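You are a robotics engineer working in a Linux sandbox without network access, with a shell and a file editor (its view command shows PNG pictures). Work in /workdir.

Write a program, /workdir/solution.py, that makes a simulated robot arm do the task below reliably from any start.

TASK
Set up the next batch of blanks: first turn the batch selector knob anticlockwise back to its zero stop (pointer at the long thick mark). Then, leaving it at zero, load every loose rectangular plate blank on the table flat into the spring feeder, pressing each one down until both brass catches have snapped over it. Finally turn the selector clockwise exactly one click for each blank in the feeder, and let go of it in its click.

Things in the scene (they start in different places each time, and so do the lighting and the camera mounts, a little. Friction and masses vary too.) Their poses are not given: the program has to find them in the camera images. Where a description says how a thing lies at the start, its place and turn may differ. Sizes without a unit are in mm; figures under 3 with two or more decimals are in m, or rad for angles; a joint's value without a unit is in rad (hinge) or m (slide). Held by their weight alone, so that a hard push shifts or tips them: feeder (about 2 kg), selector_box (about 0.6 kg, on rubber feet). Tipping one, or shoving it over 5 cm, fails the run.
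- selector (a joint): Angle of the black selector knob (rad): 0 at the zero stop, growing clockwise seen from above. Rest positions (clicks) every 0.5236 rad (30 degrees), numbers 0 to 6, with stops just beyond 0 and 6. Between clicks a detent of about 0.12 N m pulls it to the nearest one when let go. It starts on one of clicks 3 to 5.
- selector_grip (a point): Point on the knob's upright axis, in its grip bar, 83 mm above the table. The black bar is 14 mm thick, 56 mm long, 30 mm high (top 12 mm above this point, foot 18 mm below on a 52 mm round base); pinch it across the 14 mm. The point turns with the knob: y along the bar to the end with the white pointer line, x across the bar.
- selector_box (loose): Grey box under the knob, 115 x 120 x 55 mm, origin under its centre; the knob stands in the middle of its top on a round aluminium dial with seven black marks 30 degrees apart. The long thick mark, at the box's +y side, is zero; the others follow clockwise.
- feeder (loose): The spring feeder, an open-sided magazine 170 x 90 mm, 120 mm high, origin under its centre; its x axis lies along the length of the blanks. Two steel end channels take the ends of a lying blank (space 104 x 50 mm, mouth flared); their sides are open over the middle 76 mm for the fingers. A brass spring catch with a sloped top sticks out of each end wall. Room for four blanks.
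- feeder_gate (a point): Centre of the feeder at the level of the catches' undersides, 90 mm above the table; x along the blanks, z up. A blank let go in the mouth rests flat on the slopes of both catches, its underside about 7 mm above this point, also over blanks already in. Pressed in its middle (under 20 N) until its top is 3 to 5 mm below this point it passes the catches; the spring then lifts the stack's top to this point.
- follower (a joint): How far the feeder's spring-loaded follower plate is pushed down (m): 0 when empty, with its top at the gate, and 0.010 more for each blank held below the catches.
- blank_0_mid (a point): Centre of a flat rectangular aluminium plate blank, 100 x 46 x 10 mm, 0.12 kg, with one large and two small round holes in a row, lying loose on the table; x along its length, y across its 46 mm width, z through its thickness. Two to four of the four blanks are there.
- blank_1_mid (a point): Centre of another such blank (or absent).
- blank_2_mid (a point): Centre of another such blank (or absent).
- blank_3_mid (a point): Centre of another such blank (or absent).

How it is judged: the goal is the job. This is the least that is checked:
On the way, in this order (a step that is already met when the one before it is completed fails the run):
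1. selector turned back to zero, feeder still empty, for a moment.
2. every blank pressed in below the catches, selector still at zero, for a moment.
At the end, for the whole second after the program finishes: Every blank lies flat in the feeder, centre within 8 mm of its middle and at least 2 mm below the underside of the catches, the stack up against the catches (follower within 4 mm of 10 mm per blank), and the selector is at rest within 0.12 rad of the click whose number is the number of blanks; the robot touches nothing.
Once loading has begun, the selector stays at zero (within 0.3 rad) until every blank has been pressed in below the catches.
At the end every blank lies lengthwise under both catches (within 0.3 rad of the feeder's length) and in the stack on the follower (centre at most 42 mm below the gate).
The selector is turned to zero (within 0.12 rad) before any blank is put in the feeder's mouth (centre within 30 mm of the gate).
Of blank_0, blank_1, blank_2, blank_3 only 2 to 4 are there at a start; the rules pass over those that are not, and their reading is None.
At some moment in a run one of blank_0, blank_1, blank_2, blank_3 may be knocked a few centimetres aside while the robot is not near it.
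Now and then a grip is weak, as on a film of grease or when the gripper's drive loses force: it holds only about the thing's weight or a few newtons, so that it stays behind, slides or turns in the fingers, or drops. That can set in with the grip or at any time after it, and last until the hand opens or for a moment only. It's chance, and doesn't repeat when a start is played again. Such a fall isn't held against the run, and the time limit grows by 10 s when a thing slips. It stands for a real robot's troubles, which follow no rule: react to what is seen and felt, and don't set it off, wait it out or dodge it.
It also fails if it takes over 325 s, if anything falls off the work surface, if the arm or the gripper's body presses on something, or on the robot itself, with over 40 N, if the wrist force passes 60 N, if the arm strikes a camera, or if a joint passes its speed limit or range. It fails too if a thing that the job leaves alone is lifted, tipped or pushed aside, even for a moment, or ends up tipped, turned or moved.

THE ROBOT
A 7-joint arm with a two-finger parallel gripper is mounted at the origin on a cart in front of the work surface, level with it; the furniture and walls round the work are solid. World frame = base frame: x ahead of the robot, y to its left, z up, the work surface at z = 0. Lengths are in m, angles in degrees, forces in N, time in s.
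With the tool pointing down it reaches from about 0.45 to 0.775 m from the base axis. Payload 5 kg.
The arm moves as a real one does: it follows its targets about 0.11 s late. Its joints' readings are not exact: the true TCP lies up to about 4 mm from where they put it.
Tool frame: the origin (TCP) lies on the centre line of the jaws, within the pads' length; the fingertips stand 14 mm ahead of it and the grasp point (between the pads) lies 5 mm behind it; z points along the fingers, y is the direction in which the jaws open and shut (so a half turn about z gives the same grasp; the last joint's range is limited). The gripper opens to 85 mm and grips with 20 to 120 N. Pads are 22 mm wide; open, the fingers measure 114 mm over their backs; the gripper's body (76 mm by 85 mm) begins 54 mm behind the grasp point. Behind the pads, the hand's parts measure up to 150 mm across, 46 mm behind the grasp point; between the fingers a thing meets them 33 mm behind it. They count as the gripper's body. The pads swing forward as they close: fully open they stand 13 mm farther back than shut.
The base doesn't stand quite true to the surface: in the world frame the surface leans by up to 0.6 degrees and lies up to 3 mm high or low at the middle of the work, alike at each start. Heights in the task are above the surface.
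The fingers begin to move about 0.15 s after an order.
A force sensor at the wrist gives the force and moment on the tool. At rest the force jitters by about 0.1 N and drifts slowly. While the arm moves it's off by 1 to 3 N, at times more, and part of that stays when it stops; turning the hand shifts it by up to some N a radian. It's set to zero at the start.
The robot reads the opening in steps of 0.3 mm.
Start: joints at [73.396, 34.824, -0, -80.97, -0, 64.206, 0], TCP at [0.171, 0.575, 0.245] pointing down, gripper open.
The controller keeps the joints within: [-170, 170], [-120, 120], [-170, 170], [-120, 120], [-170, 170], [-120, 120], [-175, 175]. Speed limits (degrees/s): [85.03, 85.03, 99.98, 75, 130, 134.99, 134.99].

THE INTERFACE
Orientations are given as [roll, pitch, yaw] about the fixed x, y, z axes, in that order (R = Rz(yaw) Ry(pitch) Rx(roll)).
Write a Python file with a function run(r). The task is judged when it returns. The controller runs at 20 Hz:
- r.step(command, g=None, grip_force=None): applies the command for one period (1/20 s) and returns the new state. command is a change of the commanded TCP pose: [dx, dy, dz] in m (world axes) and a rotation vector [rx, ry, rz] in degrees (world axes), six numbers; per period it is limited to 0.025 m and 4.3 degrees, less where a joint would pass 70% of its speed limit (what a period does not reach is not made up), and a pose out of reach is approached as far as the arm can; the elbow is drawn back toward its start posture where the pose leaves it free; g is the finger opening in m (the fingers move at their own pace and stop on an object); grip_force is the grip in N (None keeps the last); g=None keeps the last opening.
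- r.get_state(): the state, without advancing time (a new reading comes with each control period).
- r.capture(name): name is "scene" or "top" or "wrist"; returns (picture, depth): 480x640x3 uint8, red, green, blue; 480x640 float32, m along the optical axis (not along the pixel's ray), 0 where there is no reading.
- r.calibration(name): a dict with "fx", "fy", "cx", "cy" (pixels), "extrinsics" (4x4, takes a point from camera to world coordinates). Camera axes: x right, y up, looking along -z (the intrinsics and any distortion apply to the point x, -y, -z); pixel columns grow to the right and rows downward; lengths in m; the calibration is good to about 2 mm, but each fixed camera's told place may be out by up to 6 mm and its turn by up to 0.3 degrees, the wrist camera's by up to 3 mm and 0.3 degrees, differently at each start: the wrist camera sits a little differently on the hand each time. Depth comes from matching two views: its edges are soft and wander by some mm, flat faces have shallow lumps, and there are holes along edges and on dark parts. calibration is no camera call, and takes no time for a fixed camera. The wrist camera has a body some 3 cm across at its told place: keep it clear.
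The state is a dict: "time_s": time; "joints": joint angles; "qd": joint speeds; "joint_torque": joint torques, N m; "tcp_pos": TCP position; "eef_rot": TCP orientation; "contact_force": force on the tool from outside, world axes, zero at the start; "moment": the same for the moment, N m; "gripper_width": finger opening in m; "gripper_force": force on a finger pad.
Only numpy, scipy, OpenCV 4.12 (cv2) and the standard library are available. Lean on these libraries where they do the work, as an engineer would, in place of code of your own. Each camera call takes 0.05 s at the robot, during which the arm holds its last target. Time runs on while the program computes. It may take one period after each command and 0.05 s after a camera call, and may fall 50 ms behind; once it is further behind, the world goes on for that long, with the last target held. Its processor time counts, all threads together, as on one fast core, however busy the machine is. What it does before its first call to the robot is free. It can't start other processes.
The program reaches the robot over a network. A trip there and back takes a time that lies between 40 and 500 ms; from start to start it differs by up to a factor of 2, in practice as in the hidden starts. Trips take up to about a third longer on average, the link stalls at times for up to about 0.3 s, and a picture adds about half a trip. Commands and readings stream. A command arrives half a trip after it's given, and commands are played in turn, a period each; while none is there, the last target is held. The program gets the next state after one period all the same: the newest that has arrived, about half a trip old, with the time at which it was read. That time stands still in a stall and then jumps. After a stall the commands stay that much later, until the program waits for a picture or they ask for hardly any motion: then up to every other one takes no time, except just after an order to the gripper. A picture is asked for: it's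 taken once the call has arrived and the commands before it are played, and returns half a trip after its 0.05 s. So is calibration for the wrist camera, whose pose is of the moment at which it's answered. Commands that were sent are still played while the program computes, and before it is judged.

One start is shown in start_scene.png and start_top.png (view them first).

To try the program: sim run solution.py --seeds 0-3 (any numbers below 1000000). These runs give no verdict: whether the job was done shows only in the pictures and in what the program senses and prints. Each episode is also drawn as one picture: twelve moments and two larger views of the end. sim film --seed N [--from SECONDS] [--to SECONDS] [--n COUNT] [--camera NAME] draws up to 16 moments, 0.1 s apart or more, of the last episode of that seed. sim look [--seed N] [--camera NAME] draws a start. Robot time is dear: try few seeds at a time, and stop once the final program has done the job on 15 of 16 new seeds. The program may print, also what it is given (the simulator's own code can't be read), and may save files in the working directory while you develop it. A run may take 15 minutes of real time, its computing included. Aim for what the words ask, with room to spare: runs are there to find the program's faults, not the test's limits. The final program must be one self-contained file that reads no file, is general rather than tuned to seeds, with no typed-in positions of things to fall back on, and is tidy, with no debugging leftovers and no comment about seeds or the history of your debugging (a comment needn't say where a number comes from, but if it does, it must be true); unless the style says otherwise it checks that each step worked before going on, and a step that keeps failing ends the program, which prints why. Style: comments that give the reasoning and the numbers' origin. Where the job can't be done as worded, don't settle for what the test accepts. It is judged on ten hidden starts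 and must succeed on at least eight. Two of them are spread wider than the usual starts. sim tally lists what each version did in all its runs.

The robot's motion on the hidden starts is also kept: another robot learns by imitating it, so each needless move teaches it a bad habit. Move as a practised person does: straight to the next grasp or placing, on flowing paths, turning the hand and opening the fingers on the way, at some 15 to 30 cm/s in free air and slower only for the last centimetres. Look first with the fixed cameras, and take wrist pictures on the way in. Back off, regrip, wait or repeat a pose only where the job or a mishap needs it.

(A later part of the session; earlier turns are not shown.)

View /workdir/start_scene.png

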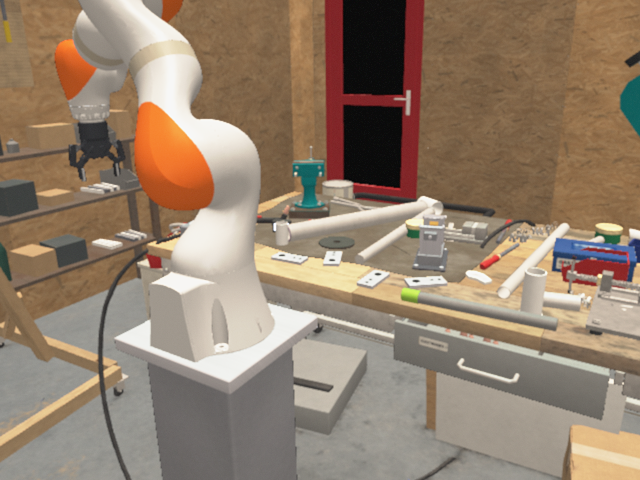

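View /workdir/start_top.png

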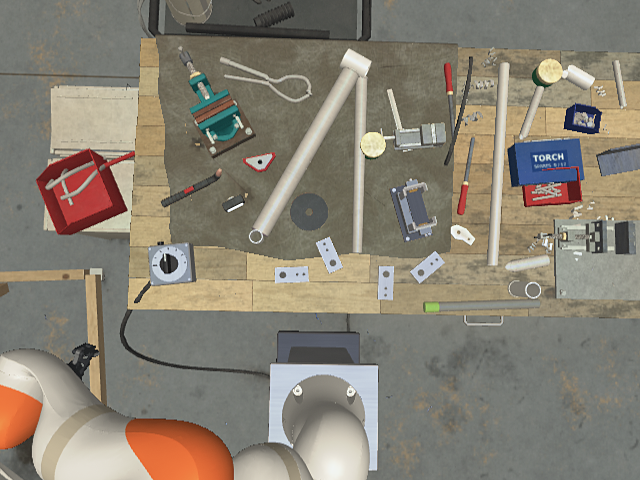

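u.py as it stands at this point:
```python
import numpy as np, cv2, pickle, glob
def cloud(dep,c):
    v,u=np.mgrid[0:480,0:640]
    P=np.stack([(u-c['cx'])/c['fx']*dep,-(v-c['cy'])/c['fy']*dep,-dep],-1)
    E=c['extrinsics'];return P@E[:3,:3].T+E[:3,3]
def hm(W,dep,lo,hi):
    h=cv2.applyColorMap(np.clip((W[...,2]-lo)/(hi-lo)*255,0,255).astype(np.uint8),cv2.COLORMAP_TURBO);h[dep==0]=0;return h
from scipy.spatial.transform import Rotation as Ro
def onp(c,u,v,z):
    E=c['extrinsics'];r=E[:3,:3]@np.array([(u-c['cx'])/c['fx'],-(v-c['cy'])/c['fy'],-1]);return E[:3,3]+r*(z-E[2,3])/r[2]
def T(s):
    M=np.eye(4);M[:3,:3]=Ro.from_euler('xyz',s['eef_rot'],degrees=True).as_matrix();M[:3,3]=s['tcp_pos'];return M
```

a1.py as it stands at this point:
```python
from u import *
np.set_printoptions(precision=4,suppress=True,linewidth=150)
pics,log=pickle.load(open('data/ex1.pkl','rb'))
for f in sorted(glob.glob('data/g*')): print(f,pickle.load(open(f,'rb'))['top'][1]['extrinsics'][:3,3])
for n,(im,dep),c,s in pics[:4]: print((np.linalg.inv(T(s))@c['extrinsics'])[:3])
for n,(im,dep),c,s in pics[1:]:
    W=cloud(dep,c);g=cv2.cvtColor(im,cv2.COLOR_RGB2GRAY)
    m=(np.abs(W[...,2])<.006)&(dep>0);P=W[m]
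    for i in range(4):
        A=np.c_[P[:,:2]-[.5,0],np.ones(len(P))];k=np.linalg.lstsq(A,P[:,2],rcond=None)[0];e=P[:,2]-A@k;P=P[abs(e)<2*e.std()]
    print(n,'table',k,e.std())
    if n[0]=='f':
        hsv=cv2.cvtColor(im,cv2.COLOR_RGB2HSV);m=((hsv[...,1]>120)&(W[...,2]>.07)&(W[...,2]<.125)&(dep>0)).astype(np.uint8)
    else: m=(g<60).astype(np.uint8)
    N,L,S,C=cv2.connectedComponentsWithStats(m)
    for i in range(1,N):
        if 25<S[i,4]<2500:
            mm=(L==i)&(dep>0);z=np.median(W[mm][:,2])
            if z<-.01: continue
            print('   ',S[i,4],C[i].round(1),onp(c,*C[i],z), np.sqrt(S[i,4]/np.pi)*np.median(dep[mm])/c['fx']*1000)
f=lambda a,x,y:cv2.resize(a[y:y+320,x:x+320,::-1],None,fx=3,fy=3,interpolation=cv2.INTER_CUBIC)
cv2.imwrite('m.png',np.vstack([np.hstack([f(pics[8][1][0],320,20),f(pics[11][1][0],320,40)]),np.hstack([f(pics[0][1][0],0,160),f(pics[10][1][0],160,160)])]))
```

```bash
cd /workdir; cat > solution.py <<'E'
"""Zero the batch selector, load the loose blanks into the spring feeder, dial in their number.

The top camera gives rough places once.  Each thing is then measured with the wrist camera on the
way in, from about 10 cm above it, so the arm's own errors cancel, and each step is checked with a
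picture on the way out.  A blank is pushed past the catches while still in the fingers; one that
stays in the mouth is pressed home with the fingertips, and one that falls is fetched again.

Lengths are in m and angles in rad.  Sizes come from the task's description unless marked
"measured" (taken from wrist pictures).  A pose is a 4x4 matrix.
"""
from itertools import permutations, product

import cv2
import numpy as np
from scipy.ndimage import convolve1d, map_coordinates, maximum_filter
from scipy.spatial.transform import Rotation

cv2.setNumThreads(1)  # processor time counts for all threads together

# ---- Things ----
BLANK_L, BLANK_W, BLANK_T = 0.100, 0.046, 0.010
HOLES = ((-0.026, 0.0095), (0.016, 0.0036), (0.036, 0.0036))  # (x, radius), measured
CLICK = np.pi / 6
DIAL_Z = 0.058          # dial above the table, measured
MARK_RADII = np.array([0.041] + 6 * [0.044])  # centres of the marks, zero first, measured
BAR_W, BAR_TOP = 0.014, 0.095
GATE_Z, RIM = 0.090, 0.030  # gate above the table; the feeder's rim above the gate
CATCH_X, CATCH_Z = 0.050, 0.006  # middle of a catch's visible brass, from the gate, measured

# ---- Robot ----
PERIOD = 0.05
FREE, NEAR, SLOW = 0.27, 0.10, 0.04  # m/s: free air, last centimetres, pressing
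TURN_RATE, TILT_RATE = np.radians(78), np.radians(30)  # a step allows 86 degrees/s
WRIST_RANGE = np.radians(165)  # hand's yaw off the arm's bearing; the last joint ends at 175
MIN_RADIUS, MAX_RADIUS = 0.414, 0.79  # the elbow's 120 degree limit is met at 0.41
TRAVEL_Z = 0.155        # TCP height at which the fingertips pass 2 cm over the feeder
OPEN_BLANK, OPEN_KNOB = 0.062, 0.040  # 8 and 13 mm to spare on each side
GRIP_BLANK, GRIP_KNOB = 40, 40  # N: ample for the 20 N press and the 0.12 N m detent
TIP_GAP = 0.002         # fingertips above the table when gripping a blank
PRESS_DEPTH = 0.0065    # the catches snap by 5 mm; the rest covers the measuring error
TRIES = 4


class Failure(Exception):
    """A step that keeps failing, or cannot be done safely."""


# ------------------------------------------------------------------ geometry

def wrap(angle, period=2 * np.pi):
    return (angle + period / 2) % period - period / 2


def pose(position, yaw=0.0):
    """A level pose, z up."""
    m = np.eye(4)
    m[:2, :2] = [[np.cos(yaw), -np.sin(yaw)], [np.sin(yaw), np.cos(yaw)]]
    m[:3, 3] = position
    return m


DOWN = np.diag([1.0, -1.0, -1.0, 1.0])  # turns a z-up pose into the tool's, fingers down


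def heading(m):
    return np.arctan2(m[1, 0], m[0, 0])


def bearing(position):
    return np.arctan2(position[1], position[0])


def lean(m):
    """Angle between a pose's z axis and the vertical."""
    return np.arccos(min(1.0, abs(m[2, 2])))


def to_world(m, points):
    return np.asarray(points) @ m[:3, :3].T + m[:3, 3]


def to_local(m, points):
    return (np.asarray(points) - m[:3, 3]) @ m[:3, :3]


def raised(m, height):
    return pose([0, 0, height]) @ m


def at_height(m, z):
    return raised(m, z - m[2, 3])


def gap(a, b):
    """Horizontal distance between two poses."""
    return np.linalg.norm(a[:2, 3] - b[:2, 3])


def grid(*axes):
    return np.stack(np.meshgrid(*axes, indexing="ij"), -1).reshape(-1, len(axes))


def fit_plane(points):
    """Centre and upward normal of a plane through the points, with outliers trimmed."""
    for _ in range(3):
        centre = points.mean(0)
        normal = np.linalg.eigh(np.cov(points.T))[1][:, 0]
        off = np.abs((points - centre) @ normal)
        points = points[off <= 3 * np.median(off)]
    return centre, normal * np.sign(normal[2])


def tip_ahead(opening):
    """Fingertips ahead of the TCP.  The pads swing on 57 mm links: 14 mm shut, 1 mm wide open."""
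    link, shut = 0.05715, -0.098
    return 0.014 - link * (np.sqrt(1 - shut ** 2) - np.sqrt(1 - (shut + opening / 2 / link) ** 2))


# ------------------------------------------------------------------ pictures

class View:
    """A colour and depth picture, with the camera's pose."""

    def __init__(self, picture, lens, camera):
        self.rgb, self.depth = picture
        self.gray = cv2.cvtColor(self.rgb, cv2.COLOR_RGB2GRAY)
        self.focal = np.array([lens["fx"], -lens["fy"]])
        self.centre = np.array([lens["cx"], lens["cy"]])
        self.camera = camera

    def rays(self, pixels):
        """World directions through the pixels, one unit long along the optical axis."""
        xy = (np.asarray(pixels) - self.centre) / self.focal
        return np.concatenate([xy, -np.ones_like(xy[..., :1])], -1) @ self.camera[:3, :3].T

    def project(self, points):
        local = to_local(self.camera, points)
        return self.centre + self.focal * local[..., :2] / -local[..., 2:]

    def on_plane(self, pixels, point, normal=(0, 0, 1)):
        rays, eye = self.rays(pixels), self.camera[:3, 3]
        return eye + rays * (np.dot(point - eye, normal) / (rays @ normal))[..., None]

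    def points(self, pixels):
        """World points of those whole pixels (column, row) that have a depth reading."""
        depth = self.depth[pixels[:, 1], pixels[:, 0]]
        return self.camera[:3, 3] + self.rays(pixels[depth > 0]) * depth[depth > 0, None]

    def cloud(self, stride):
        return self.points(grid(np.arange(0, 640, stride), np.arange(0, 480, stride)))

    def sample(self, image, points):
        pixels = self.project(points)
        return map_coordinates(image, [pixels[..., 1], pixels[..., 0]], output=np.float32,
                               order=1, mode="nearest")


def wrist_mount(picture, lens, told):
    """The wrist camera's pose on the hand, corrected by the wide open pads in its picture.

    The told place may be 3 mm out, more than a blank's play in the feeder.  The camera is shifted,
    and rolled about its axis, until the pads' modelled outline sits on their black faces.
    """
    half, inner, strip, tip = 0.0099, 0.0423, 0.00255, 0.0006  # a pad's black part, measured
    edges = [((half, inner, tip), (-half, inner, tip), (0, -1, 0)),  # from, to, outward
             ((-half, inner, tip), (-half, inner, tip - 0.02), (0, -1, 0)),
             ((half, inner + strip, tip), (half, inner + strip, tip - 0.036), (0, 1, 0)),
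             ((half, inner, tip), (half, inner + strip, tip), (0, 0, 1))]
    # Points 0.3 mm inside and outside each edge, for both fingers.
    outline = np.array([[(np.linspace(a, b, 10)[1:-1] + side * 0.0003 * np.array(out)) * [1, finger, 1]
                         for a, b, out in edges for finger in (-1, 1)]
                        for side in (-1, 1)]).reshape(2, -1, 3)
    view = View(picture, lens, told)
    # Clipped, so that any background lighter than the pads counts the same.
    image = cv2.GaussianBlur(np.minimum(view.gray, 70).astype(np.float32), (0, 0), 0.8)
    for step, count, rolls in ((0.0007, 8, [0]), (0.0003, 3, np.linspace(-0.9, 0.9, 7)),
                               (0.0001, 3, np.linspace(-0.2, 0.2, 5))):
        shifts = grid(*3 * [step * np.arange(-count, count + 1)])
        start, trials = view.camera, []
        for roll in np.radians(rolls):
            view.camera = start @ pose([0, 0, 0], roll)
            shade = view.sample(image, outline - shifts[:, None, None])
            contrast = (shade[:, 1] - shade[:, 0]).mean(1)
            trials.append((contrast.max(), pose(shifts[contrast.argmax()]) @ view.camera))
        contrast, view.camera = max(trials, key=lambda trial: trial[0])
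    if contrast < 6:  # grey levels; a good fit gives two to four times that
        raise Failure("the wrist camera does not show the fingers")
    return view.camera


# ---- Top camera: rough places ----

CELL = 0.003  # about one top-camera pixel on the table
MAP_X, MAP_Y = np.arange(0.2, 0.85, CELL), np.arange(-0.8, 0.8, CELL)  # what the arm can reach
MAP = grid(MAP_X, MAP_Y).reshape(len(MAP_X), len(MAP_Y), 2)


class Survey:
    """Plan views of the bench, made from a top picture."""

    def __init__(self, view):
        self.view = view
        cloud = view.cloud(1)
        self.table = np.median(cloud[np.abs(cloud[:, 2]) < 0.025, 2])
        cells = np.round((cloud[:, :2] - MAP[0, 0]) / CELL).astype(int)
        inside = ((cells >= 0) & (cells < MAP.shape[:2])).all(1)
        heights = np.full(MAP.shape[:2], -1, np.float32)
        np.maximum.at(heights, tuple(cells[inside].T), cloud[inside, 2] - self.table)
        self.heights = cv2.medianBlur(cv2.morphologyEx(heights, cv2.MORPH_CLOSE, np.ones((3, 3))), 3)
        self.reachable = np.linalg.norm(MAP, axis=2) < MAX_RADIUS + 0.03

    def shade(self, xy, height):
        """Blue level (high on aluminium, low on wood) at places on a level plane."""
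        z = np.full(xy.shape[:-1] + (1,), self.table + height)
        return self.view.sample(self.view.rgb[..., 2], np.concatenate([xy, z], -1))

    def selector(self):
        """The dial's centre, heading along the pointer: a light ring round a dark knob, box high."""
        radius = np.linalg.norm(CELL * grid(*2 * [np.arange(-16, 17)]), axis=1).reshape(33, 33)
        ring, knob = (radius > 0.030) & (radius < 0.047), radius < 0.025
        kernel = (ring / ring.sum() - knob / knob.sum()).astype(np.float32)
        contrast = cv2.filter2D(self.shade(MAP, DIAL_Z + 0.004), -1, kernel)
        box_high = (np.abs(self.heights - DIAL_Z) < 0.02).astype(np.float32)
        contrast *= (cv2.filter2D(box_high, -1, ring / ring.sum()) > 0.6) & self.reachable
        if contrast.max() < 30:
            raise Failure("the selector is not in the top picture")
        centre = MAP.reshape(-1, 2)[contrast.argmax()]
        # The pointer is a light line between dark flanks on the bar's top.
        angles = np.radians(np.arange(0, 360, 5))
        line = grid([-0.005, 0, 0.005], np.linspace(0.006, 0.018, 5))[:, ::-1]
        places = np.array([centre + line @ pose([0, 0, 0], a)[:2, :2].T for a in angles])
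        left, middle, right = self.shade(places, BAR_TOP).reshape(-1, 3, 5).mean(2).T
        return pose([*centre, self.table + DIAL_Z], angles[np.argmax(middle - (left + right) / 2)])

    def feeder(self):
        """The gate's pose: where the feeder's H-shaped top stands free of other tall things."""
        tall = ((self.heights > 0.07) & (self.heights < 0.14)).astype(np.float32)
        offsets = CELL * grid(*2 * [np.arange(-36, 37)])
        best = (0, None)
        for yaw in np.radians(np.arange(-90, 90, 6)):
            x, y = np.abs(offsets @ pose([0, 0, 0], yaw)[:2, :2]).T
            top = ((x < 0.076) & (y < 0.021)) | ((x > 0.038) & (x < 0.060) & (y < 0.032))  # measured
            around = (x < 0.095) & (y < 0.050) & ~top
            kernel = (top / top.sum() - around / around.sum()).reshape(73, 73).astype(np.float32)
            match = cv2.filter2D(tall, -1, kernel) * self.reachable
            if match.max() > best[0]:
                best = (match.max(), pose([*MAP.reshape(-1, 2)[match.argmax()], self.table + GATE_Z], yaw))
        if best[0] < 0.55:
            raise Failure("the feeder is not in the top picture")
        return best[1]

    def blanks(self):
        """Top faces of the loose blanks: round each dark spot, try the three holes at every turn."""
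        plan = self.shade(MAP, BLANK_T)
        spots = cv2.GaussianBlur(plan, (0, 0), 4) - cv2.GaussianBlur(plan, (0, 0), 1.5)
        peaks = (spots == maximum_filter(spots, 7)) & (spots > 15) & self.reachable
        peaks &= np.abs(self.heights) < 0.045
        face = grid(np.arange(-0.044, 0.045, 0.004), np.arange(-0.016, 0.017, 0.004))
        # A hole's edge is blurred over about 4 mm in this picture.
        pattern = np.min([np.clip(0.5 + (np.hypot(face[:, 0] - x, face[:, 1]) - radius) / 0.004, 0, 1)
                          for x, radius in HOLES], 0)
        pattern = (pattern - pattern.mean()) / pattern.std()
        yaws = np.radians(np.arange(0, 360, 6))
        turned = np.array([(face - [HOLES[0][0], 0]) @ pose([0, 0, 0], a)[:2, :2].T for a in yaws])
        found = []
        for spot in MAP[peaks]:
            cells = (spot + turned - MAP[0, 0]) / CELL
            shade = map_coordinates(plan, [cells[..., 0], cells[..., 1]], order=1)
            match = (shade * pattern).mean(1) / (shade.std(1) + 1e-6)
            if match.max() > 0.78:
                hole = pose([*spot, self.table + BLANK_T], yaws[match.argmax()])
                found.append(hole @ pose([-HOLES[0][0], 0, 0]))
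        return found


# ---- Wrist camera: exact places ----

def blobs(mask, least, most):
    """The pixels (column, row) of each patch in a mask that is whole and of the right area."""
    _, labels, stats, _ = cv2.connectedComponentsWithStats(mask.astype(np.uint8))
    for i, (x, y, w, h, area) in enumerate(stats):
        if i and least <= area <= most and x > 0 and y > 0 and x + w < 640 and y + h < 480:
            yield np.argwhere(labels[y:y + h, x:x + w] == i)[:, ::-1] + [x, y]


def dark_spots(view):
    """Black spots on light metal (holes, dial marks): (centre, area, normal, pixel) of each."""
    spots = []
    light = np.percentile(view.gray[::4, ::4], 99)
    turn = np.linspace(0, 2 * np.pi, 40, endpoint=False)
    circle = np.c_[np.cos(turn), np.sin(turn)]
    for share in (0.55, 0.35):  # the second level finds spots on metal that lies in shadow
        for pixels in blobs(view.gray < share * light, 14, 6000):
            middle = pixels.mean(0)
            if any(np.linalg.norm(middle - spot[3]) < 4 for spot in spots):
                continue
            spread, axes = np.linalg.eigh(np.cov(pixels.T) + np.eye(2) / 12)
            radii = 2 * np.sqrt(spread)
            if len(pixels) < 0.85 * np.pi * radii.prod():  # not a filled oval or bar
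                continue
            rim = np.vstack([middle + (circle * (radii + extra)) @ axes.T for extra in (4, 6, 8)])
            rim = np.round(rim).astype(int).clip(0, [639, 479])
            around = view.points(rim)
            if len(around) < 60 or np.percentile(view.gray[rim[:, 1], rim[:, 0]], 25) \
                    < 2 * np.percentile(view.gray[pixels[:, 1], pixels[:, 0]], 20):
                continue
            point, normal = fit_plane(around)
            corner, right, below = view.on_plane(middle + [[0, 0], [1, 0], [0, 1]], point, normal)
            area = len(pixels) * np.linalg.norm(np.cross(right - corner, below - corner))
            spots.append((corner, area, normal, middle))
    return spots


FACE = grid(np.linspace(-0.046, 0.046, 32), np.linspace(-0.019, 0.019, 12), [0.0])
FACE_OFF_HOLE = np.min([np.hypot(FACE[:, 0] - x, FACE[:, 1]) - radius for x, radius in HOLES], 0)
METAL = FACE[FACE_OFF_HOLE > 0.002]


def see_blanks(view):
    """Poses of the top faces of the blanks in a wrist picture, however they lie.

    Any two holes of the right sizes and spacing propose a pose, so a partly hidden blank is still
    found.  The pose is kept if the rest of the face is there: flat and evenly light.
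    """
    def face_pose(a, b, x_a, x_b, normal):
        along = (b - a) * np.sign(x_b - x_a)
        along -= normal * (along @ normal)
        along /= np.linalg.norm(along)
        m = pose((a + b) / 2 - along * (x_a + x_b) / 2)
        m[:3, :3] = np.c_[along, np.cross(normal, along), normal]
        return m

    found = []
    pairs = ((HOLES[0], HOLES[2]), (HOLES[0], HOLES[1]), (HOLES[1], HOLES[2]))  # widest first
    spots = dark_spots(view)
    for ((x_a, r_a), (x_b, r_b)), (a, b) in product(pairs, permutations(spots, 2)):
        sizes = np.sqrt(np.array([a[1], b[1]]) / np.pi) / [r_a, r_b]
        if np.abs(sizes - 1).max() > 0.3 or abs(np.linalg.norm(a[0] - b[0]) - (x_b - x_a)) > 0.002:
            continue
        face = face_pose(a[0], b[0], x_a, x_b, a[2])
        if any(np.linalg.norm(to_local(other, a[0]) / [0.05, 0.02, 0.005], np.inf) < 1 for other in found):
            continue
        for tolerance in (0.006, 0.002):
            pixels = np.round(view.project(to_world(face, METAL))).astype(int)
            pixels = pixels[((pixels >= 0) & (pixels < [640, 480])).all(1)]
            pixels = pixels[view.depth[pixels[:, 1], pixels[:, 0]] > 0]
            points = view.points(pixels)
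            height = to_local(face, points)[:, 2]
            flat = np.abs(height) < tolerance
            if flat.sum() < 0.3 * len(METAL):
                break
            centre, normal = fit_plane(points[flat])
            face = face_pose(*view.on_plane([a[3], b[3]], centre, normal), x_a, x_b, normal)
        else:
            shade = view.gray[pixels[flat, 1], pixels[flat, 0]]
            if np.mean(height < -0.003) < 0.08 and np.mean(shade < 0.5 * np.median(shade)) < 0.05:
                found.append(face)
    return found


def see_selector(view, rough):
    """(pose of the dial's centre, heading toward zero; the click the knob is in), or None."""
    marks = [(centre, area, pixel) for centre, area, _, pixel in dark_spots(view)
             if np.linalg.norm(to_local(rough, centre) / [0.08, 0.08, 0.015], np.inf) < 1 and area < 8e-5]
    if len(marks) < 4:
        return None
    level = np.median([mark[0] for mark in marks], 0)
    # In complex numbers, a turn and shift of the dial's pattern is a straight-line fit.
    seen = view.on_plane([mark[2] for mark in marks], level)[:, :2] @ [1, 1j]
    model = MARK_RADII * np.exp(-1j * CLICK * np.arange(7))
    zero = int(np.argmax([mark[1] for mark in marks]))
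    best = (0, None, None)
    for other, k in product(range(len(seen)), range(1, 7)):
        turn = (seen[other] - seen[zero]) / (model[k] - model[0])
        if abs(abs(turn) - 1) < 0.04:
            miss = np.abs(seen[:, None] - (seen[zero] + turn * (model - model[0])))
            which, numbers = np.nonzero(miss < 0.0015)
            if len(which) > best[0]:
                best = (len(which), which, numbers)
    if best[0] < 4:
        return None
    turn, centre = np.polyfit(model[best[2]], seen[best[1]], 1)
    dial = pose([centre.real, centre.imag, level[2]], np.angle(turn))
    # The pointer: the direction in which the bar's top is lightest.
    angles = np.radians(np.arange(-30, 330, 2))
    along = np.exp(-1j * angles)[:, None] * np.linspace(0.008, 0.018, 6)
    line = np.stack([along.real, along.imag, np.full(along.shape, BAR_TOP - DIAL_Z)], -1)
    pixels = view.project(to_world(dial, line))
    shade = map_coordinates(view.gray, [pixels[..., 1], pixels[..., 0]], order=1).astype(float)
    # The dial shows beside the bar too, but never with black on both sides.
    aside = 1j * np.exp(-1j * angles)[:, None] * 0.0045
    flanks = [view.sample(view.gray, to_world(dial, line + side * np.stack(
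        [aside.real, aside.imag, 0 * aside.real], -1))) for side in (-1, 1)]
    contrast = (shade - np.maximum(*flanks)).mean(1)
    if contrast.max() < 25:
        return None
    clicks = np.mean(angles[contrast > 0.7 * contrast.max()]) / CLICK
    return (dial, int(round(clicks))) if abs(clicks - round(clicks)) < 0.35 else None


def see_catches(view, gate):
    """World places of the brass catches that are in full view, by end (+1 or -1) of the feeder."""
    hue, saturation, value = cv2.split(cv2.cvtColor(view.rgb, cv2.COLOR_RGB2HSV))
    catches = {}
    # Brass measures hue 21 and saturation 180; the steel round it is nearly grey.
    for pixels in blobs((hue > 10) & (hue < 36) & (saturation > 105) & (value > 45), 120, 4000):
        points = view.points(pixels)
        if len(points) < 30 or abs(np.median(points[:, 2]) - gate[2, 3] - CATCH_Z) > 0.015:
            continue
        outline = view.on_plane(pixels, gate[:3, 3] + [0, 0, CATCH_Z])
        x, y, _ = to_local(gate, outline).T
        # A catch is 24 mm wide (measured); less means that something hides a part.
        if abs(abs(x.mean()) - CATCH_X) < 0.03 and abs(y.mean()) < 0.035 and 0.021 < np.ptp(y) < 0.032:
            catches[int(np.sign(x.mean()))] = outline.mean(0)
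    return catches


def see_feeder(view, gate):
    """The gate's pose corrected by a wrist picture, and how many catches that rests on.

    The top of the follower or stack gives the height.  Two catches give place and heading; one
    gives the place.
    """
    cloud = view.cloud(3)
    x, y, z = to_local(gate, cloud).T
    top = cloud[(np.abs(x) < 0.035) & (np.abs(y) < 0.015) & (np.abs(z) < 0.012), 2]
    if len(top) < 50:
        return gate, 0
    level = at_height(gate, np.median(top))
    catches = see_catches(view, level)
    if len(catches) == 2:
        span = catches[1] - catches[-1]
        if abs(np.linalg.norm(span) - 2 * CATCH_X) > 0.003:
            return gate, 0
        level = pose(level[:3, 3], bearing(span))
    if not catches:
        return gate, 0
    middle = np.mean([place - end * CATCH_X * level[:3, 0] for end, place in catches.items()], 0)
    return pose([*middle[:2], level[2, 3]], heading(level)), len(catches)


# ------------------------------------------------------------------ clearance

def feeder_points(gate):
    """Points on the feeder's top and base plate, also for where no wrist picture reaches."""
    boxes = [(0.038, 0.061, 0.033, RIM), (0.061, 0.085, 0.020, 0.016),  # x from, to, half width, top
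             (0.0, 0.060, 0.033, -0.060), (0.0, 0.085, 0.045, -0.083)]  # measured
    half = np.vstack([grid(np.linspace(a, b, 8), np.linspace(-w, w, 9), [top]) for a, b, w, top in boxes])
    return to_world(gate, np.vstack([half, half * [-1, 1, 1]]))


def clearance(tool, opening, points, carrying=False):
    """Least distance from the points to the hand, or to the space it came down through."""
    if not len(points):
        return np.inf
    x, y, z = to_local(tool, points).T
    jaw, tip = opening / 2, tip_ahead(opening)
    parts = [  # x middle, x half, y from, y to, front face
        (0, 0.011, BLANK_W / 2, jaw + 0.008, tip_ahead(BLANK_W)),  # pads, over their closing stroke
        (0, 0.014, jaw, jaw + 0.015, tip - 0.008),                 # fingers
        (0, 0.020, -1, jaw + 0.026, tip - 0.034),                  # links
        (0, 0.020, -1, 0.075, -0.046),                             # knuckles
        (0, 0.045, -1, 0.045, -0.059),                             # body
        (0.085, 0.022, -1, 0.022, -0.107)]                         # camera, taken large
    if carrying:
        parts.append((0, BLANK_L / 2, -1, BLANK_W / 2, tip + TIP_GAP))
    return min(np.max([np.abs(x - middle) - half, inner - np.abs(y), np.abs(y) - outer, z - front], 0).min()
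               for middle, half, inner, outer, front in parts)


# ------------------------------------------------------------------ motion

def to_vector(tool):
    """Tool pose as (x, y, z, yaw, tilt x, tilt y), the yaw unwound as the wrist can reach it."""
    axis = np.cross([0, 0, -1], tool[:3, 2])
    tilt = axis / max(np.linalg.norm(axis), 1e-9) * lean(tool)
    yaw = heading(Rotation.from_rotvec(-tilt).as_matrix() @ tool[:3, :3])
    out = bearing(tool[:3, 3])
    return np.r_[tool[:3, 3], out + wrap(yaw - out), tilt[:2]]


def to_pose(vector):
    tool = pose(vector[:3], vector[3]) @ DOWN
    tool[:3, :3] = Rotation.from_rotvec([*vector[4:], 0]).as_matrix() @ tool[:3, :3]
    return tool


def joint_angles(path):
    """Base, shoulder, elbow and last joint along a path, for a hand pointing down.

    Upper arm 0.42, forearm 0.40 and a TCP 0.075 high when wrist and shoulder are level match the
    start pose.
    """
    radius, rise = np.hypot(path[:, 0], path[:, 1]), path[:, 2] - 0.075
    reach = np.hypot(radius, rise)
    elbow = np.arccos(np.clip((reach ** 2 - 0.42 ** 2 - 0.40 ** 2) / (2 * 0.42 * 0.40), -1, 1))
    shoulder = np.arctan2(rise, radius) + np.arctan2(0.40 * np.sin(elbow), 0.42 + 0.40 * np.cos(elbow))
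    base = np.arctan2(path[:, 1], path[:, 0])
    return np.c_[base, shoulder, elbow, path[:, 3] - base]


JOINT_RATES = 0.62 * np.radians([85, 85, 75, 135])  # the controller cuts steps short at 70 %
SMOOTHING = np.hanning(11)[1:-1] / np.hanning(11).sum()  # eases speed changes over 0.45 s


def plan(start, legs):
    """One pose vector per period along legs of (tool pose, speed, radius of the bend at its end)."""
    corners = [start] + [to_vector(leg[0]) for leg in legs]
    share = np.linspace(0, 1, 13)[1:, None]
    path, speeds = [start[None]], []
    for i, (_, speed, radius) in enumerate(legs, 1):
        here, corner, after = path[-1][-1], corners[i], corners[min(i + 1, len(legs))]
        before_bend, after_bend = (
            corner + (end - corner) * min(most, radius / max(np.linalg.norm((end - corner)[:3]), 1e-6))
            for end, most in ((here, 1.0), (after, 0.7)))
        path.append(here + share * (before_bend - here))
        path.append((1 - share) ** 2 * before_bend + 2 * share * (1 - share) * corner + share ** 2 * after_bend)
        speeds += 2 * len(share) * [speed]
    path = np.vstack(path)
    radius = np.hypot(path[:, 0], path[:, 1])
    path[:, :2] *= (radius.clip(MIN_RADIUS, MAX_RADIUS) / radius)[:, None]
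    steps = np.abs(np.diff(path, axis=0))
    durations = np.c_[np.linalg.norm(steps[:, :3], axis=1) / speeds, steps[:, 3] / TURN_RATE,
                      steps[:, 4:] / TILT_RATE,
                      np.abs(np.diff(joint_angles(path), axis=0)) / JOINT_RATES].max(1)
    times = np.r_[0, np.cumsum(durations + 1e-9)]
    ease = len(SMOOTHING) // 2
    ticks = PERIOD * np.arange(1 - ease, np.ceil(times[-1] / PERIOD) + ease + 1)
    timed = np.array([np.interp(ticks, times, column) for column in path.T]).T
    return convolve1d(timed, SMOOTHING, axis=0, mode="nearest")


class Arm:
    """Streams planned paths to the robot and takes its pictures."""

    def __init__(self, robot):
        self.robot = robot
        self.state = robot.get_state()
        self.target = to_vector(self.sensed())
        self.lens = robot.calibration("wrist")
        told = np.linalg.inv(self.sensed()) @ self.lens["extrinsics"]
        self.mount = wrist_mount(robot.capture("wrist"), self.lens, told)

    def sensed(self):
        tool = pose(self.state["tcp_pos"])
        tool[:3, :3] = Rotation.from_euler("xyz", self.state["eef_rot"], degrees=True).as_matrix()
        return tool

    @property
    def tool(self):
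        return to_pose(self.target)

    @property
    def width(self):
        return self.state["gripper_width"]

    def step(self, vector, opening=None, force=None):
        turn = Rotation.from_matrix(to_pose(vector)[:3, :3] @ self.tool[:3, :3].T).as_rotvec(degrees=True)
        self.state = self.robot.step([*(vector - self.target)[:3], *turn], opening, force)
        self.target = vector

    def hold(self, seconds, opening=None, force=None):
        for _ in range(round(seconds / PERIOD)):
            self.step(self.target, opening, force)

    def move(self, legs, opening=None, limit=20, trouble=None):
        """Follow the legs.  Returns None, or why it stopped early: "blocked" or "slipped".

        It is blocked when the wrist force changes by `limit` N; turning and moving alone account
        for less than 10 N.  `trouble` tells from the state whether the grip has failed.
        """
        start, trail = self.state["contact_force"], [self.target]
        for vector in plan(self.target, legs):
            self.step(vector, opening)
            trail.append(vector)
            if np.linalg.norm(self.state["contact_force"] - start) > limit:
                # The targets run ahead of the arm: go back to where it felt the contact, and a little more.
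                behind = np.linalg.norm(np.array(trail)[:, :3] - self.state["tcp_pos"], axis=1)
                for back in trail[max(behind.argmin() - 2, 0):-1][::-1]:
                    self.step(back)
                return "blocked"
            if trouble and trouble():
                pace = trail[-1] - trail[-2]
                for share in (0.75, 0.5, 0.25):
                    self.step(self.target + share * pace)
                return "slipped"
        return None

    def travel(self, legs, opening=None):
        """A move through space that should be free."""
        if self.move(legs, opening, limit=25):
            raise Failure("the hand met something in its way near %s" % self.state["tcp_pos"].round(2))

    def look(self):
        """A wrist picture, once the arm has caught up with its target (0.11 s)."""
        self.hold(0.1)
        picture = self.robot.capture("wrist")
        self.state = self.robot.get_state()
        # Steps cut short by the controller are not made up, so take over the real pose if it differs.
        off = np.abs(to_vector(self.sensed()) - self.target)
        if np.abs(self.state["qd"]).max() < 0.5 and (off[:3].max() > 0.0005 or off[3:].max() > 0.005):
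            self.target = to_vector(self.sensed())
        return View(picture, self.lens, self.sensed() @ self.mount)

    def survey(self):
        lens = self.robot.calibration("top")
        return Survey(View(self.robot.capture("top"), lens, lens["extrinsics"]))


# ------------------------------------------------------------------ the job

class Job:
    def __init__(self, robot):
        self.arm = Arm(robot)
        survey = self.arm.survey()
        self.dial = survey.selector()   # heads along the pointer until the wrist camera has seen it
        self.click = 0
        gate = survey.feeder()
        # Of the feeder's two ends, head for the outer one: the wrist is then mid-range.
        out = bearing(gate[:3, 3])
        self.gate = pose(gate[:3, 3], out + wrap(heading(gate) - out, np.pi))
        self.gate_measured = False
        self.loose = survey.blanks()
        self.loaded = 0
        self.spare_place = None
        if not self.loose:
            raise Failure("no blanks in the top picture")

    def report(self, text):
        print("%5.1f s  %s" % (self.arm.state["time_s"], text))

    def run(self):
        self.set_selector(0)
        while self.loose:
            self.load_next()
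        self.set_selector(self.loaded)
        self.report("done: %d blanks loaded, selector at click %d" % (self.loaded, self.click))

    # ---- Selector ----

    def knob_pose(self, click, height, flip):
        return raised(self.dial, height) @ pose([0, 0, 0], flip - click * CLICK) @ DOWN

    def knob_flip(self, goal):
        """0 or a half turn: the grip that can turn the knob to the goal and is quickest to reach."""
        out = bearing(self.dial[:3, 3])

        def cost(flip):
            first = wrap(heading(self.dial) - self.click * CLICK + flip - out)
            last = first + (self.click - goal) * CLICK
            return abs(out + first - self.arm.target[3]) + 100 * max(0, abs(first) - WRIST_RANGE, abs(last) - WRIST_RANGE)
        return min((0, np.pi), key=cost)

    def over_knob(self, flip):
        """From 13 cm over the dial, and a little back, the fingers hide none of its marks."""
        return self.knob_pose(self.click, 0.13, flip) @ pose([-0.008, 0, 0])

    def read_selector(self):
        for _ in range(TRIES):
            reading = see_selector(self.arm.look(), self.dial)
            if reading:
                self.dial, self.click = reading
                return
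            self.arm.travel([(self.arm.tool @ pose([-0.012, 0, -0.015]), FREE, 0)])
        raise Failure("cannot read the selector")

    def set_selector(self, goal):
        arm = self.arm
        # At first the zero mark is unknown, but the knob starts about four clicks from it.
        arm.travel([(self.over_knob(self.knob_flip(goal if self.loaded else -4)), FREE, 0)], OPEN_KNOB)
        self.read_selector()
        for _ in range(TRIES + 1):
            if self.click == goal:
                self.report("selector at click %d" % goal)
                return
            self.turn_knob(goal)
            self.read_selector()
        raise Failure("the selector stays at click %d instead of %d" % (self.click, goal))

    def turn_knob(self, goal):
        arm, flip = self.arm, self.knob_flip(goal)
        grip = 0.028  # TCP over the dial: the pads cover the bar, their tips 7 mm over its foot
        start = self.knob_pose(self.click, grip, flip)
        stopped = arm.move([(raised(start, 0.055), FREE, 0.015), (raised(start, 0.015), 0.15, 0),
                            (start, NEAR, 0)], OPEN_KNOB)
        if not stopped:
            arm.hold(0.35, 0.0, GRIP_KNOB)
            # A knob that stays behind prises the fingers apart.
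            began = arm.state["time_s"]
            stopped = arm.move([(self.knob_pose(goal, grip, flip), NEAR, 0)], trouble=lambda: (
                arm.state["time_s"] > began + 0.6 and abs(arm.width - BAR_W) > 0.005))
            arm.hold(0.2, max(OPEN_KNOB, arm.width + 0.015))
        if stopped:
            self.report("turning the knob: " + stopped)
        arm.travel([(at_height(arm.tool, self.dial[2, 3] + 0.07), FREE, 0.01),
                    (at_height(arm.tool, self.dial[2, 3] + 0.13) @ pose([-0.008, 0, 0]), FREE, 0)])

    # ---- Blanks ----

    def choose_grasp(self, face, obstacles, floor):
        """(tool pose, opening, clearance) of the best grip across a blank's width.

        Best is in the middle, with the least turning of the hand, and 6 mm or more of room.
        """
        if lean(face) < np.radians(3):
            face = pose(face[:3, 3], heading(face))
        obstacles = obstacles[np.linalg.norm(obstacles[:, :2] - face[:2, 3], axis=1) < 0.15]
        options = []
        for flip, shift in product((0, np.pi), (0, 0.007, -0.007, 0.014, -0.014, 0.024, -0.024, 0.034, -0.034)):
            tool = face @ pose([shift, 0, tip_ahead(BLANK_W) + TIP_GAP - BLANK_T], flip) @ DOWN
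            yaw = to_vector(tool)[3]
            if abs(yaw - bearing(tool[:3, 3])) > WRIST_RANGE or not MIN_RADIUS < np.hypot(*tool[:2, 3]) < MAX_RADIUS:
                continue
            turning = abs(yaw - self.arm.target[3]) + abs(yaw - heading(self.gate))
            for opening in (OPEN_BLANK, 0.054):
                # On a tilted blank the lower finger must stay off the table.
                tips = to_world(tool, grid([-0.011, 0.011], [-1, 1], [0]) * [1, opening / 2 + 0.008, 0]
                                + [0, 0, tip_ahead(opening) + 0.001])
                lifted = raised(tool, max(0, floor + 0.001 - tips[:, 2].min()))
                options.append((turning + 150 * abs(shift) + 50 * (OPEN_BLANK - opening), lifted, opening))
        best = (np.inf, None)
        for cost, tool, opening in sorted(options, key=lambda option: option[0]):
            if cost >= best[0]:
                break
            room = clearance(tool, opening, obstacles)
            cost += 1000 * max(0, 0.006 - room) + 100 * (room < 0.001)
            if cost < best[0]:
                best = (cost, (tool, opening, room))
        if best[1] is None:
            raise Failure("a blank lies out of reach at %s" % face[:3, 3].round(2))
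        return best[1]

    def surroundings(self, view, face):
        """Points of everything that stands on the table round a blank, and the table's height."""
        cloud = view.cloud(3)
        cloud = cloud[(cloud[:, 2] > -0.015) & (cloud[:, 2] < self.arm.target[2] - 0.016)]  # not the fingers
        low = cloud[(cloud[:, 2] < 0.015) & (np.linalg.norm(cloud[:, :2] - face[:2, 3], axis=1) < 0.15)]
        centre, normal = fit_plane(low[low[:, 2] < np.percentile(low[:, 2], 30) + 0.003])
        floor = centre[2] - (face[:2, 3] - centre[:2]) @ normal[:2] / normal[2]
        x, y, z = np.abs(to_local(face, cloud)).T
        # The blank itself, with its blurred edge, is no obstacle.
        itself = (x < BLANK_L / 2 + 0.005) & (y < BLANK_W / 2 + 0.004) & (z < BLANK_T + 0.003)
        cloud = cloud[((cloud - centre) @ normal > 0.004) & ~itself]
        cloud = cloud[np.unique(np.round(cloud / 0.003) @ [1, 1e3, 1e6], return_index=True)[1]]
        return np.vstack([cloud, feeder_points(self.gate)]), floor

    def seated(self, face):
        """Whether a blank lies in the feeder with both ends under the catches."""
        ends = to_local(self.gate, to_world(face, [[-0.045, 0, 0], [0.045, 0, 0]]))
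        return gap(face, self.gate) < 0.008 and np.abs(ends[:, 2]).max() < 0.004

    def in_mouth(self, face):
        """Whether a blank lies between the feeder's walls, so that a press will take it in."""
        corners = to_local(self.gate, to_world(face, grid([-0.05, 0.05], [-0.023, 0.023], [0])))
        return (np.abs(corners).max(0) < [0.055, 0.028, 0.028]).all() and not self.seated(face)

    def free_blanks(self, view):
        return [face for face in see_blanks(view) if not self.seated(face)]

    def find_blank(self, rough, others):
        """Go over the blank last known at `rough` and measure it: (top face, picture)."""
        def pick_out(faces, reach):
            # One that lies where another blank is known to be is not the one sought.
            faces = [f for f in faces if gap(f, rough) < reach
                     and all(gap(f, other) > min(0.02, gap(f, rough)) for other in others)]
            return min(faces, key=lambda f: gap(f, rough), default=None)

        arm = self.arm
        level = pose(rough[:3, 3], heading(rough))
        tool = self.choose_grasp(level, feeder_points(self.gate), -1)[0]
        over = at_height(tool, max(TRAVEL_Z, rough[2, 3] + 0.08))
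        arm.travel([(over, FREE, 0)], OPEN_BLANK)
        view = arm.look()
        face = pick_out(self.free_blanks(view), 0.12)
        if face is not None and gap(face, over) < 0.05:
            return face, view
        if face is None:
            self.report("the blank is not where it was: looking from higher up")
            arm.travel([(at_height(over, 0.32) @ pose([0.02, 0, 0]), FREE, 0)], 0.085)
            face = pick_out(self.free_blanks(arm.look()), 0.5)
        if face is None:
            self.report("asking the top camera")
            arm.travel([(at_height(self.over_knob(self.knob_flip(0)), 0.25), FREE, 0)])
            face = pick_out(arm.survey().blanks(), 2.0)
        if face is None:
            raise Failure("a blank is lost; it was last near %s" % rough[:3, 3].round(2))
        return face, None

    def dropped(self):
        return not BLANK_W - 0.004 < self.arm.width < BLANK_W + 0.02

    def feeder_view_pose(self, toward, aside, height):
        """Where to look at the feeder from, up to `aside` toward the side on which `toward` lies.

        With the TCP 37 mm short of the gate the camera is over the far catch, and sees it past
        the rim and past a blank in the hand.
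        """
        side = np.clip(to_local(self.gate, toward[:3, 3])[1], -aside, aside)
        return self.gate @ pose([-0.037, side, height]) @ DOWN

    def carry(self, grasp, opening, obstacles):
        """Grip the blank and take it to the feeder.  Returns None, or why it stopped."""
        arm = self.arm
        # Small corrections blend into the descent; large ones are made above the feeder's height.
        far = gap(grasp, arm.tool) > 0.02 or np.abs(to_vector(grasp) - arm.target)[3:].max() > 0.2
        back = grasp @ pose([0, 0, -0.02])
        via = at_height(grasp @ pose([0, 0, -0.05]), max(TRAVEL_Z - 0.01 if far else 0.09, grasp[2, 3] + 0.05))
        if arm.move([(via, FREE, 0.02), (back, 0.2, 0), (grasp, 0.07, 0)], opening, limit=12):
            return "blocked"
        arm.hold(0.3, BLANK_W - 0.016, GRIP_BLANK)
        if self.gate_measured:
            goal = self.feeder_view_pose(grasp, 0, 0.08)
        else:
            # The first time both catches are needed, and they show only beside the held blank.
            side = np.copysign(0.075, to_local(self.gate, grasp[:3, 3])[1])
            goal = self.feeder_view_pose(self.gate @ pose([0, side, 0]), 0.075, 0.10)
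        top = at_height(grasp, max(goal[2, 3], grasp[2, 3] + 0.05))
        tall = obstacles[obstacles[:, 2] > grasp[2, 3] + 0.015]
        for radius in (0.12, 0.08, 0.05, 0.02):  # the widest arc that is clear
            legs = [(raised(grasp, 0.01), NEAR, 0), (top, FREE, radius), (goal, FREE, 0)]
            bend = [v for v in plan(arm.target, legs)[::2] if gap(to_pose(v), grasp) > 0.003]
            if all(clearance(to_pose(v), BLANK_W, tall, True) > 0.012 for v in bend):
                break
        began = arm.state["time_s"]
        return arm.move(legs, limit=25, trouble=lambda: arm.state["time_s"] > began + 0.3 and self.dropped())

    def held_blank(self, view):
        """Pose of the blank in the hand, in the tool's frame with x forward, or None."""
        for face in see_blanks(view):
            held = np.linalg.inv(self.arm.sensed()) @ face
            if np.linalg.norm(held[:3, 3]) < 0.055 and not self.dropped():
                if lean(held) < np.radians(1.5):  # no more than the depth's lumps
                    held = DOWN @ pose(to_local(DOWN, held[:3, 3]), -heading(held))
                return held if held[0, 0] > 0 else held @ pose([0, 0, 0], np.pi)
        return None

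    def measure_feeder(self, view):
        for _ in range(TRIES):
            gate, catches = see_feeder(view, self.gate)
            if catches == 2 or (catches and self.gate_measured):
                self.gate, self.gate_measured = gate, True
                return
            side = np.copysign(0.08, to_local(self.gate, self.arm.target[:3])[1])
            over = self.feeder_view_pose(self.gate @ pose([0, side, 0]), 0.08, 0)
            self.arm.travel([(at_height(over, self.arm.target[2] + 0.03), FREE, 0)])
            view = self.arm.look()
        raise Failure("cannot make out the feeder's catches")

    def insert(self, held):
        """Lower the held blank through the mouth, push it past the catches and let go."""
        def blank_at(height):
            return raised(self.gate, height) @ np.linalg.inv(held)

        arm = self.arm
        stopped = arm.move([(blank_at(RIM + BLANK_T + 0.014), 0.2, 0.012), (blank_at(0.024), NEAR, 0),
                            (blank_at(-PRESS_DEPTH), SLOW, 0)], limit=32, trouble=self.dropped)
        if stopped:
            self.report("inserting: " + stopped)
        else:
            arm.hold(0.1)
        arm.hold(0.2, OPEN_BLANK)

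    def press(self, face):
        """Press a blank that lies in the mouth past the catches with the shut fingertips."""
        arm = self.arm
        # If one end is already in, press toward the other.
        slope = to_local(self.gate, face[:3, 3] + face[:3, 0]) - to_local(self.gate, face[:3, 3])
        toward = np.clip(0.2 * slope[0] * slope[2], -0.02, 0.02)
        tool = self.gate @ pose([toward, 0, tip_ahead(0)]) @ DOWN
        top = face[2, 3] - self.gate[2, 3]
        if arm.move([(raised(tool, RIM + 0.025), 0.2, 0.012), (raised(tool, top + 0.006), NEAR, 0),
                     (raised(tool, -PRESS_DEPTH), SLOW, 0)], 0.0, limit=32):
            self.report("pressing: blocked")
        else:
            arm.hold(0.1)

    def leave_feeder(self, toward):
        """Rise out of the feeder toward the next errand, and look back at it."""
        arm = self.arm
        clear = at_height(arm.tool, max(arm.target[2], self.gate[2, 3] + RIM + 0.03))
        arm.travel([(raised(arm.tool, 0.008), NEAR, 0), (clear, FREE, 0.015),
                    (self.feeder_view_pose(toward, 0.06, 0.10), FREE, 0)])
        return arm.look()

    def set_down(self, held):
        """Lay a badly held blank back where a blank has been gripped with room to spare."""
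        if self.spare_place is None:
            raise Failure("a blank is badly held and there is no place to lay it down")
        arm = self.arm
        place = self.spare_place
        place = place @ pose([0, 0, 0], np.pi * (np.cos(heading(place) - bearing(place[:3, 3])) < 0))
        # The hand stays upright and stops with the blank's lowest corner 3 mm over the table.
        tool = place @ DOWN @ pose([-held[0, 3], 0, 0])
        corners = to_world(held, grid([-0.05, 0.05], [-0.023, 0.023], [0, -BLANK_T]))
        tool = raised(tool, max(corners[:, 2].max(), tip_ahead(BLANK_W)) - BLANK_T + 0.003)
        arm.move([(at_height(tool, arm.target[2]), FREE, 0.03), (raised(tool, 0.02), 0.2, 0), (tool, SLOW, 0)],
                 limit=15)
        arm.hold(0.3, OPEN_BLANK)
        return place

    def rise(self):
        """Open the hand and get back to the travelling height after a mishap."""
        arm = self.arm
        if arm.target[2] < TRAVEL_Z:
            arm.hold(0.15, OPEN_BLANK)
            arm.travel([(at_height(arm.tool, TRAVEL_Z), FREE, 0)])

    def load_next(self):
        """Take the nearest loose blank and see it into the feeder, whatever befalls it."""
        arm = self.arm
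        self.loose.sort(key=lambda face: gap(face, arm.tool))
        face, view = self.loose.pop(0), None
        onward = min(self.loose, key=lambda other: gap(other, self.gate), default=self.dial)
        for _ in range(3 * TRIES):
            if view is None:
                face, view = self.find_blank(face, self.loose)
                continue
            if self.gate_measured and self.in_mouth(face):
                self.report("the blank rests in the mouth: pressing it")
                self.press(face)
            else:
                obstacles, floor = self.surroundings(view, face)
                grasp, opening, room = self.choose_grasp(face, obstacles, floor)
                if room < 0.001:
                    raise Failure("no room for the fingers round the blank at %s" % face[:3, 3].round(2))
                if room > 0.006 and gap(grasp, face) < 0.01 and face[2, 3] < floor + BLANK_T + 0.002:
                    self.spare_place = pose(face[:3, 3], heading(face))
                stopped, view = self.carry(grasp, opening, obstacles), None
                if stopped:
                    self.report("fetching the blank: " + stopped)
                    face = pose([*arm.state["tcp_pos"][:2], face[2, 3]], heading(arm.sensed()))
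                    self.rise()
                    continue
                seen = arm.look()
                held = self.held_blank(seen)
                if held is None:
                    self.report("the blank is not in the hand")
                    face = pose([*arm.target[:2], face[2, 3]], arm.target[3])
                    continue
                # The fingers need 20 mm on each side of the 38 mm half of the feeder's open sides.
                if abs(held[0, 3]) > 0.018 or lean(held) > np.radians(15):
                    self.report("the blank is badly held: laying it down")
                    face = self.set_down(held)
                    self.rise()
                    continue
                self.measure_feeder(seen)
                self.insert(held)
            view = self.leave_feeder(onward)
            faces = see_blanks(view)
            strays = [f for f in faces if not self.seated(f) and gap(f, self.gate) < 0.07]
            if strays:
                face = strays[0]
            elif any(self.seated(f) for f in faces):
                self.loaded += 1
                self.report("blank %d is under the catches" % self.loaded)
                gate, catches = see_feeder(view, self.gate)
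                if catches == 2:
                    self.gate = gate
                return
            else:
                face, view = self.gate, None
        raise Failure("a blank would not go into the feeder")


def run(r):
    try:
        Job(r).run()
    except Failure as failure:
        print("Stopped:", failure)
E
cat > t1.py <<'E'
from u import *
import solution as S, time
np.set_printoptions(precision=4,suppress=True,linewidth=150)
def d(m): return np.r_[m[:3,3]*1000,np.degrees([S.heading(m),S.lean(m)])].round(2)
for f in sorted(glob.glob('data/g*')):
    D=pickle.load(open(f,'rb'));pic,c=D['top'];t=time.process_time();sv=S.Survey(S.View(pic,c,c['extrinsics']))
    print(sv.table,time.process_time()-t,d(sv.selector()),time.process_time()-t,d(sv.feeder()),time.process_time()-t,[d(b) for b in sv.blanks()],time.process_time()-t)
pics,log=pickle.load(open('data/ex1.pkl','rb'))
_,pic,c,s=pics[0];told=np.linalg.inv(T(s))@c['extrinsics'];t=time.process_time();M=S.wrist_mount(pic,c,told);print(time.process_time()-t,(M-told)[:3,3],Ro.from_matrix(told[:3,:3].T@M[:3,:3]).as_rotvec(degrees=True))
dial,gate=sv.selector(),sv.feeder()
for n,pic,c,s in pics[1:]:
    t=time.process_time();v=S.View(pic,c,T(s)@M);print(n,[d(b) for b in S.see_blanks(v)],time.process_time()-t)
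    if n[0]=='s':r=S.see_selector(v,dial);print('   ',r and (d(r[0]),r[1]))
    if n[0]=='f':r=S.see_feeder(v,gate);print('   ',d(r[0]),r[1])
E
python3 t1.py
```

```text
-0.005530944702789697 0.20670878999999998 [401.   415.    52.47 -35.     0.  ] 0.30321277699999993 [ 635.   -251.     84.47   18.      0.  ] 0.594436639 [array([ 394.  , -222.48,    4.47,  120.  ,    0.  ]), array([429.52, -55.  ,   4.47,  30.  ,   0.  ]), array([435.  , 106.  ,   4.47, 180.  ,   0.  ]), array([ 500.25, -384.58,    4.47, -156.  ,    0.  ])] 0.679292045
0.0016249514511459395 0.17284991500000002 [389.   442.    59.62 -30.     0.  ] 0.2658693349999999 [ 545.   -284.     91.62  -18.      0.  ] 0.5744497070000001 [array([ 380.  , -198.  ,   11.62,   90.  ,    0.  ]), array([421.03, 225.27,  11.62, -72.  ,   0.  ]), array([453.52,  90.  ,  11.62, -30.  ,   0.  ]), array([ 522.43, -416.59,   11.62,   12.  ,    0.  ])] 0.6759883550000001
0.139524282 [ 0.0011 -0.0018  0.0035] [-0.   0.  -0.2]
sel0 [array([417.5 , 220.51,  10.2 , -74.08,   1.24])] 0.01864328999999998
    (array([385.55, 436.66,  59.03,  92.2 ,   0.  ]), 4)
sel1 [] 0.01548170399999993
    None
sel2 [] 0.013179136999999841
    None
sel3 [array([417.71, 219.87,  10.84, -74.08,   0.58])] 0.02105634700000003
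    (array([385.68, 435.98,  58.63,  92.14,   0.  ]), 4)
b0 [array([451.33,  87.97,   9.43, -29.14,   0.45]), array([416.77, 221.52,  10.79, -74.3 ,   0.66])] 0.016296737999999866
b1 [array([451.49,  87.76,   9.8 , -29.18,   0.58]), array([416.71, 221.28,  11.02, -74.18,   0.72])] 0.017593200999999947
b2 [array([451.25,  86.98,   9.29, -29.13,   0.34]), array([416.54, 220.38,   9.9 , -74.2 ,   0.82])] 0.015005587000000098
f0 [array([ 518.78, -420.11,    5.45,   11.34,    0.92])] 0.01816597299999989
    [ 536.7  -283.67   86.51  -16.54    0.  ] 2
f1 [array([ 518.77, -420.67,    5.98,   11.71,    0.61])] 0.013223742000000094
    [ 536.11 -285.22   87.27  -18.      0.  ] 1
f2 [array([ 518.86, -420.48,    6.71,   10.76,    1.4 ])] 0.01329235899999981
    [ 545.   -284.     91.62  -18.      0.  ] 0
f3 [array([ 374.71, -201.8 ,    7.47,   92.53,    1.13])] 0.010214783999999977
    [ 537.03 -285.47   87.02  -18.      0.  ] 1
f4 [] 0.009464019999999795
    [ 537.5  -284.13   87.33  -18.      0.  ] 1
```

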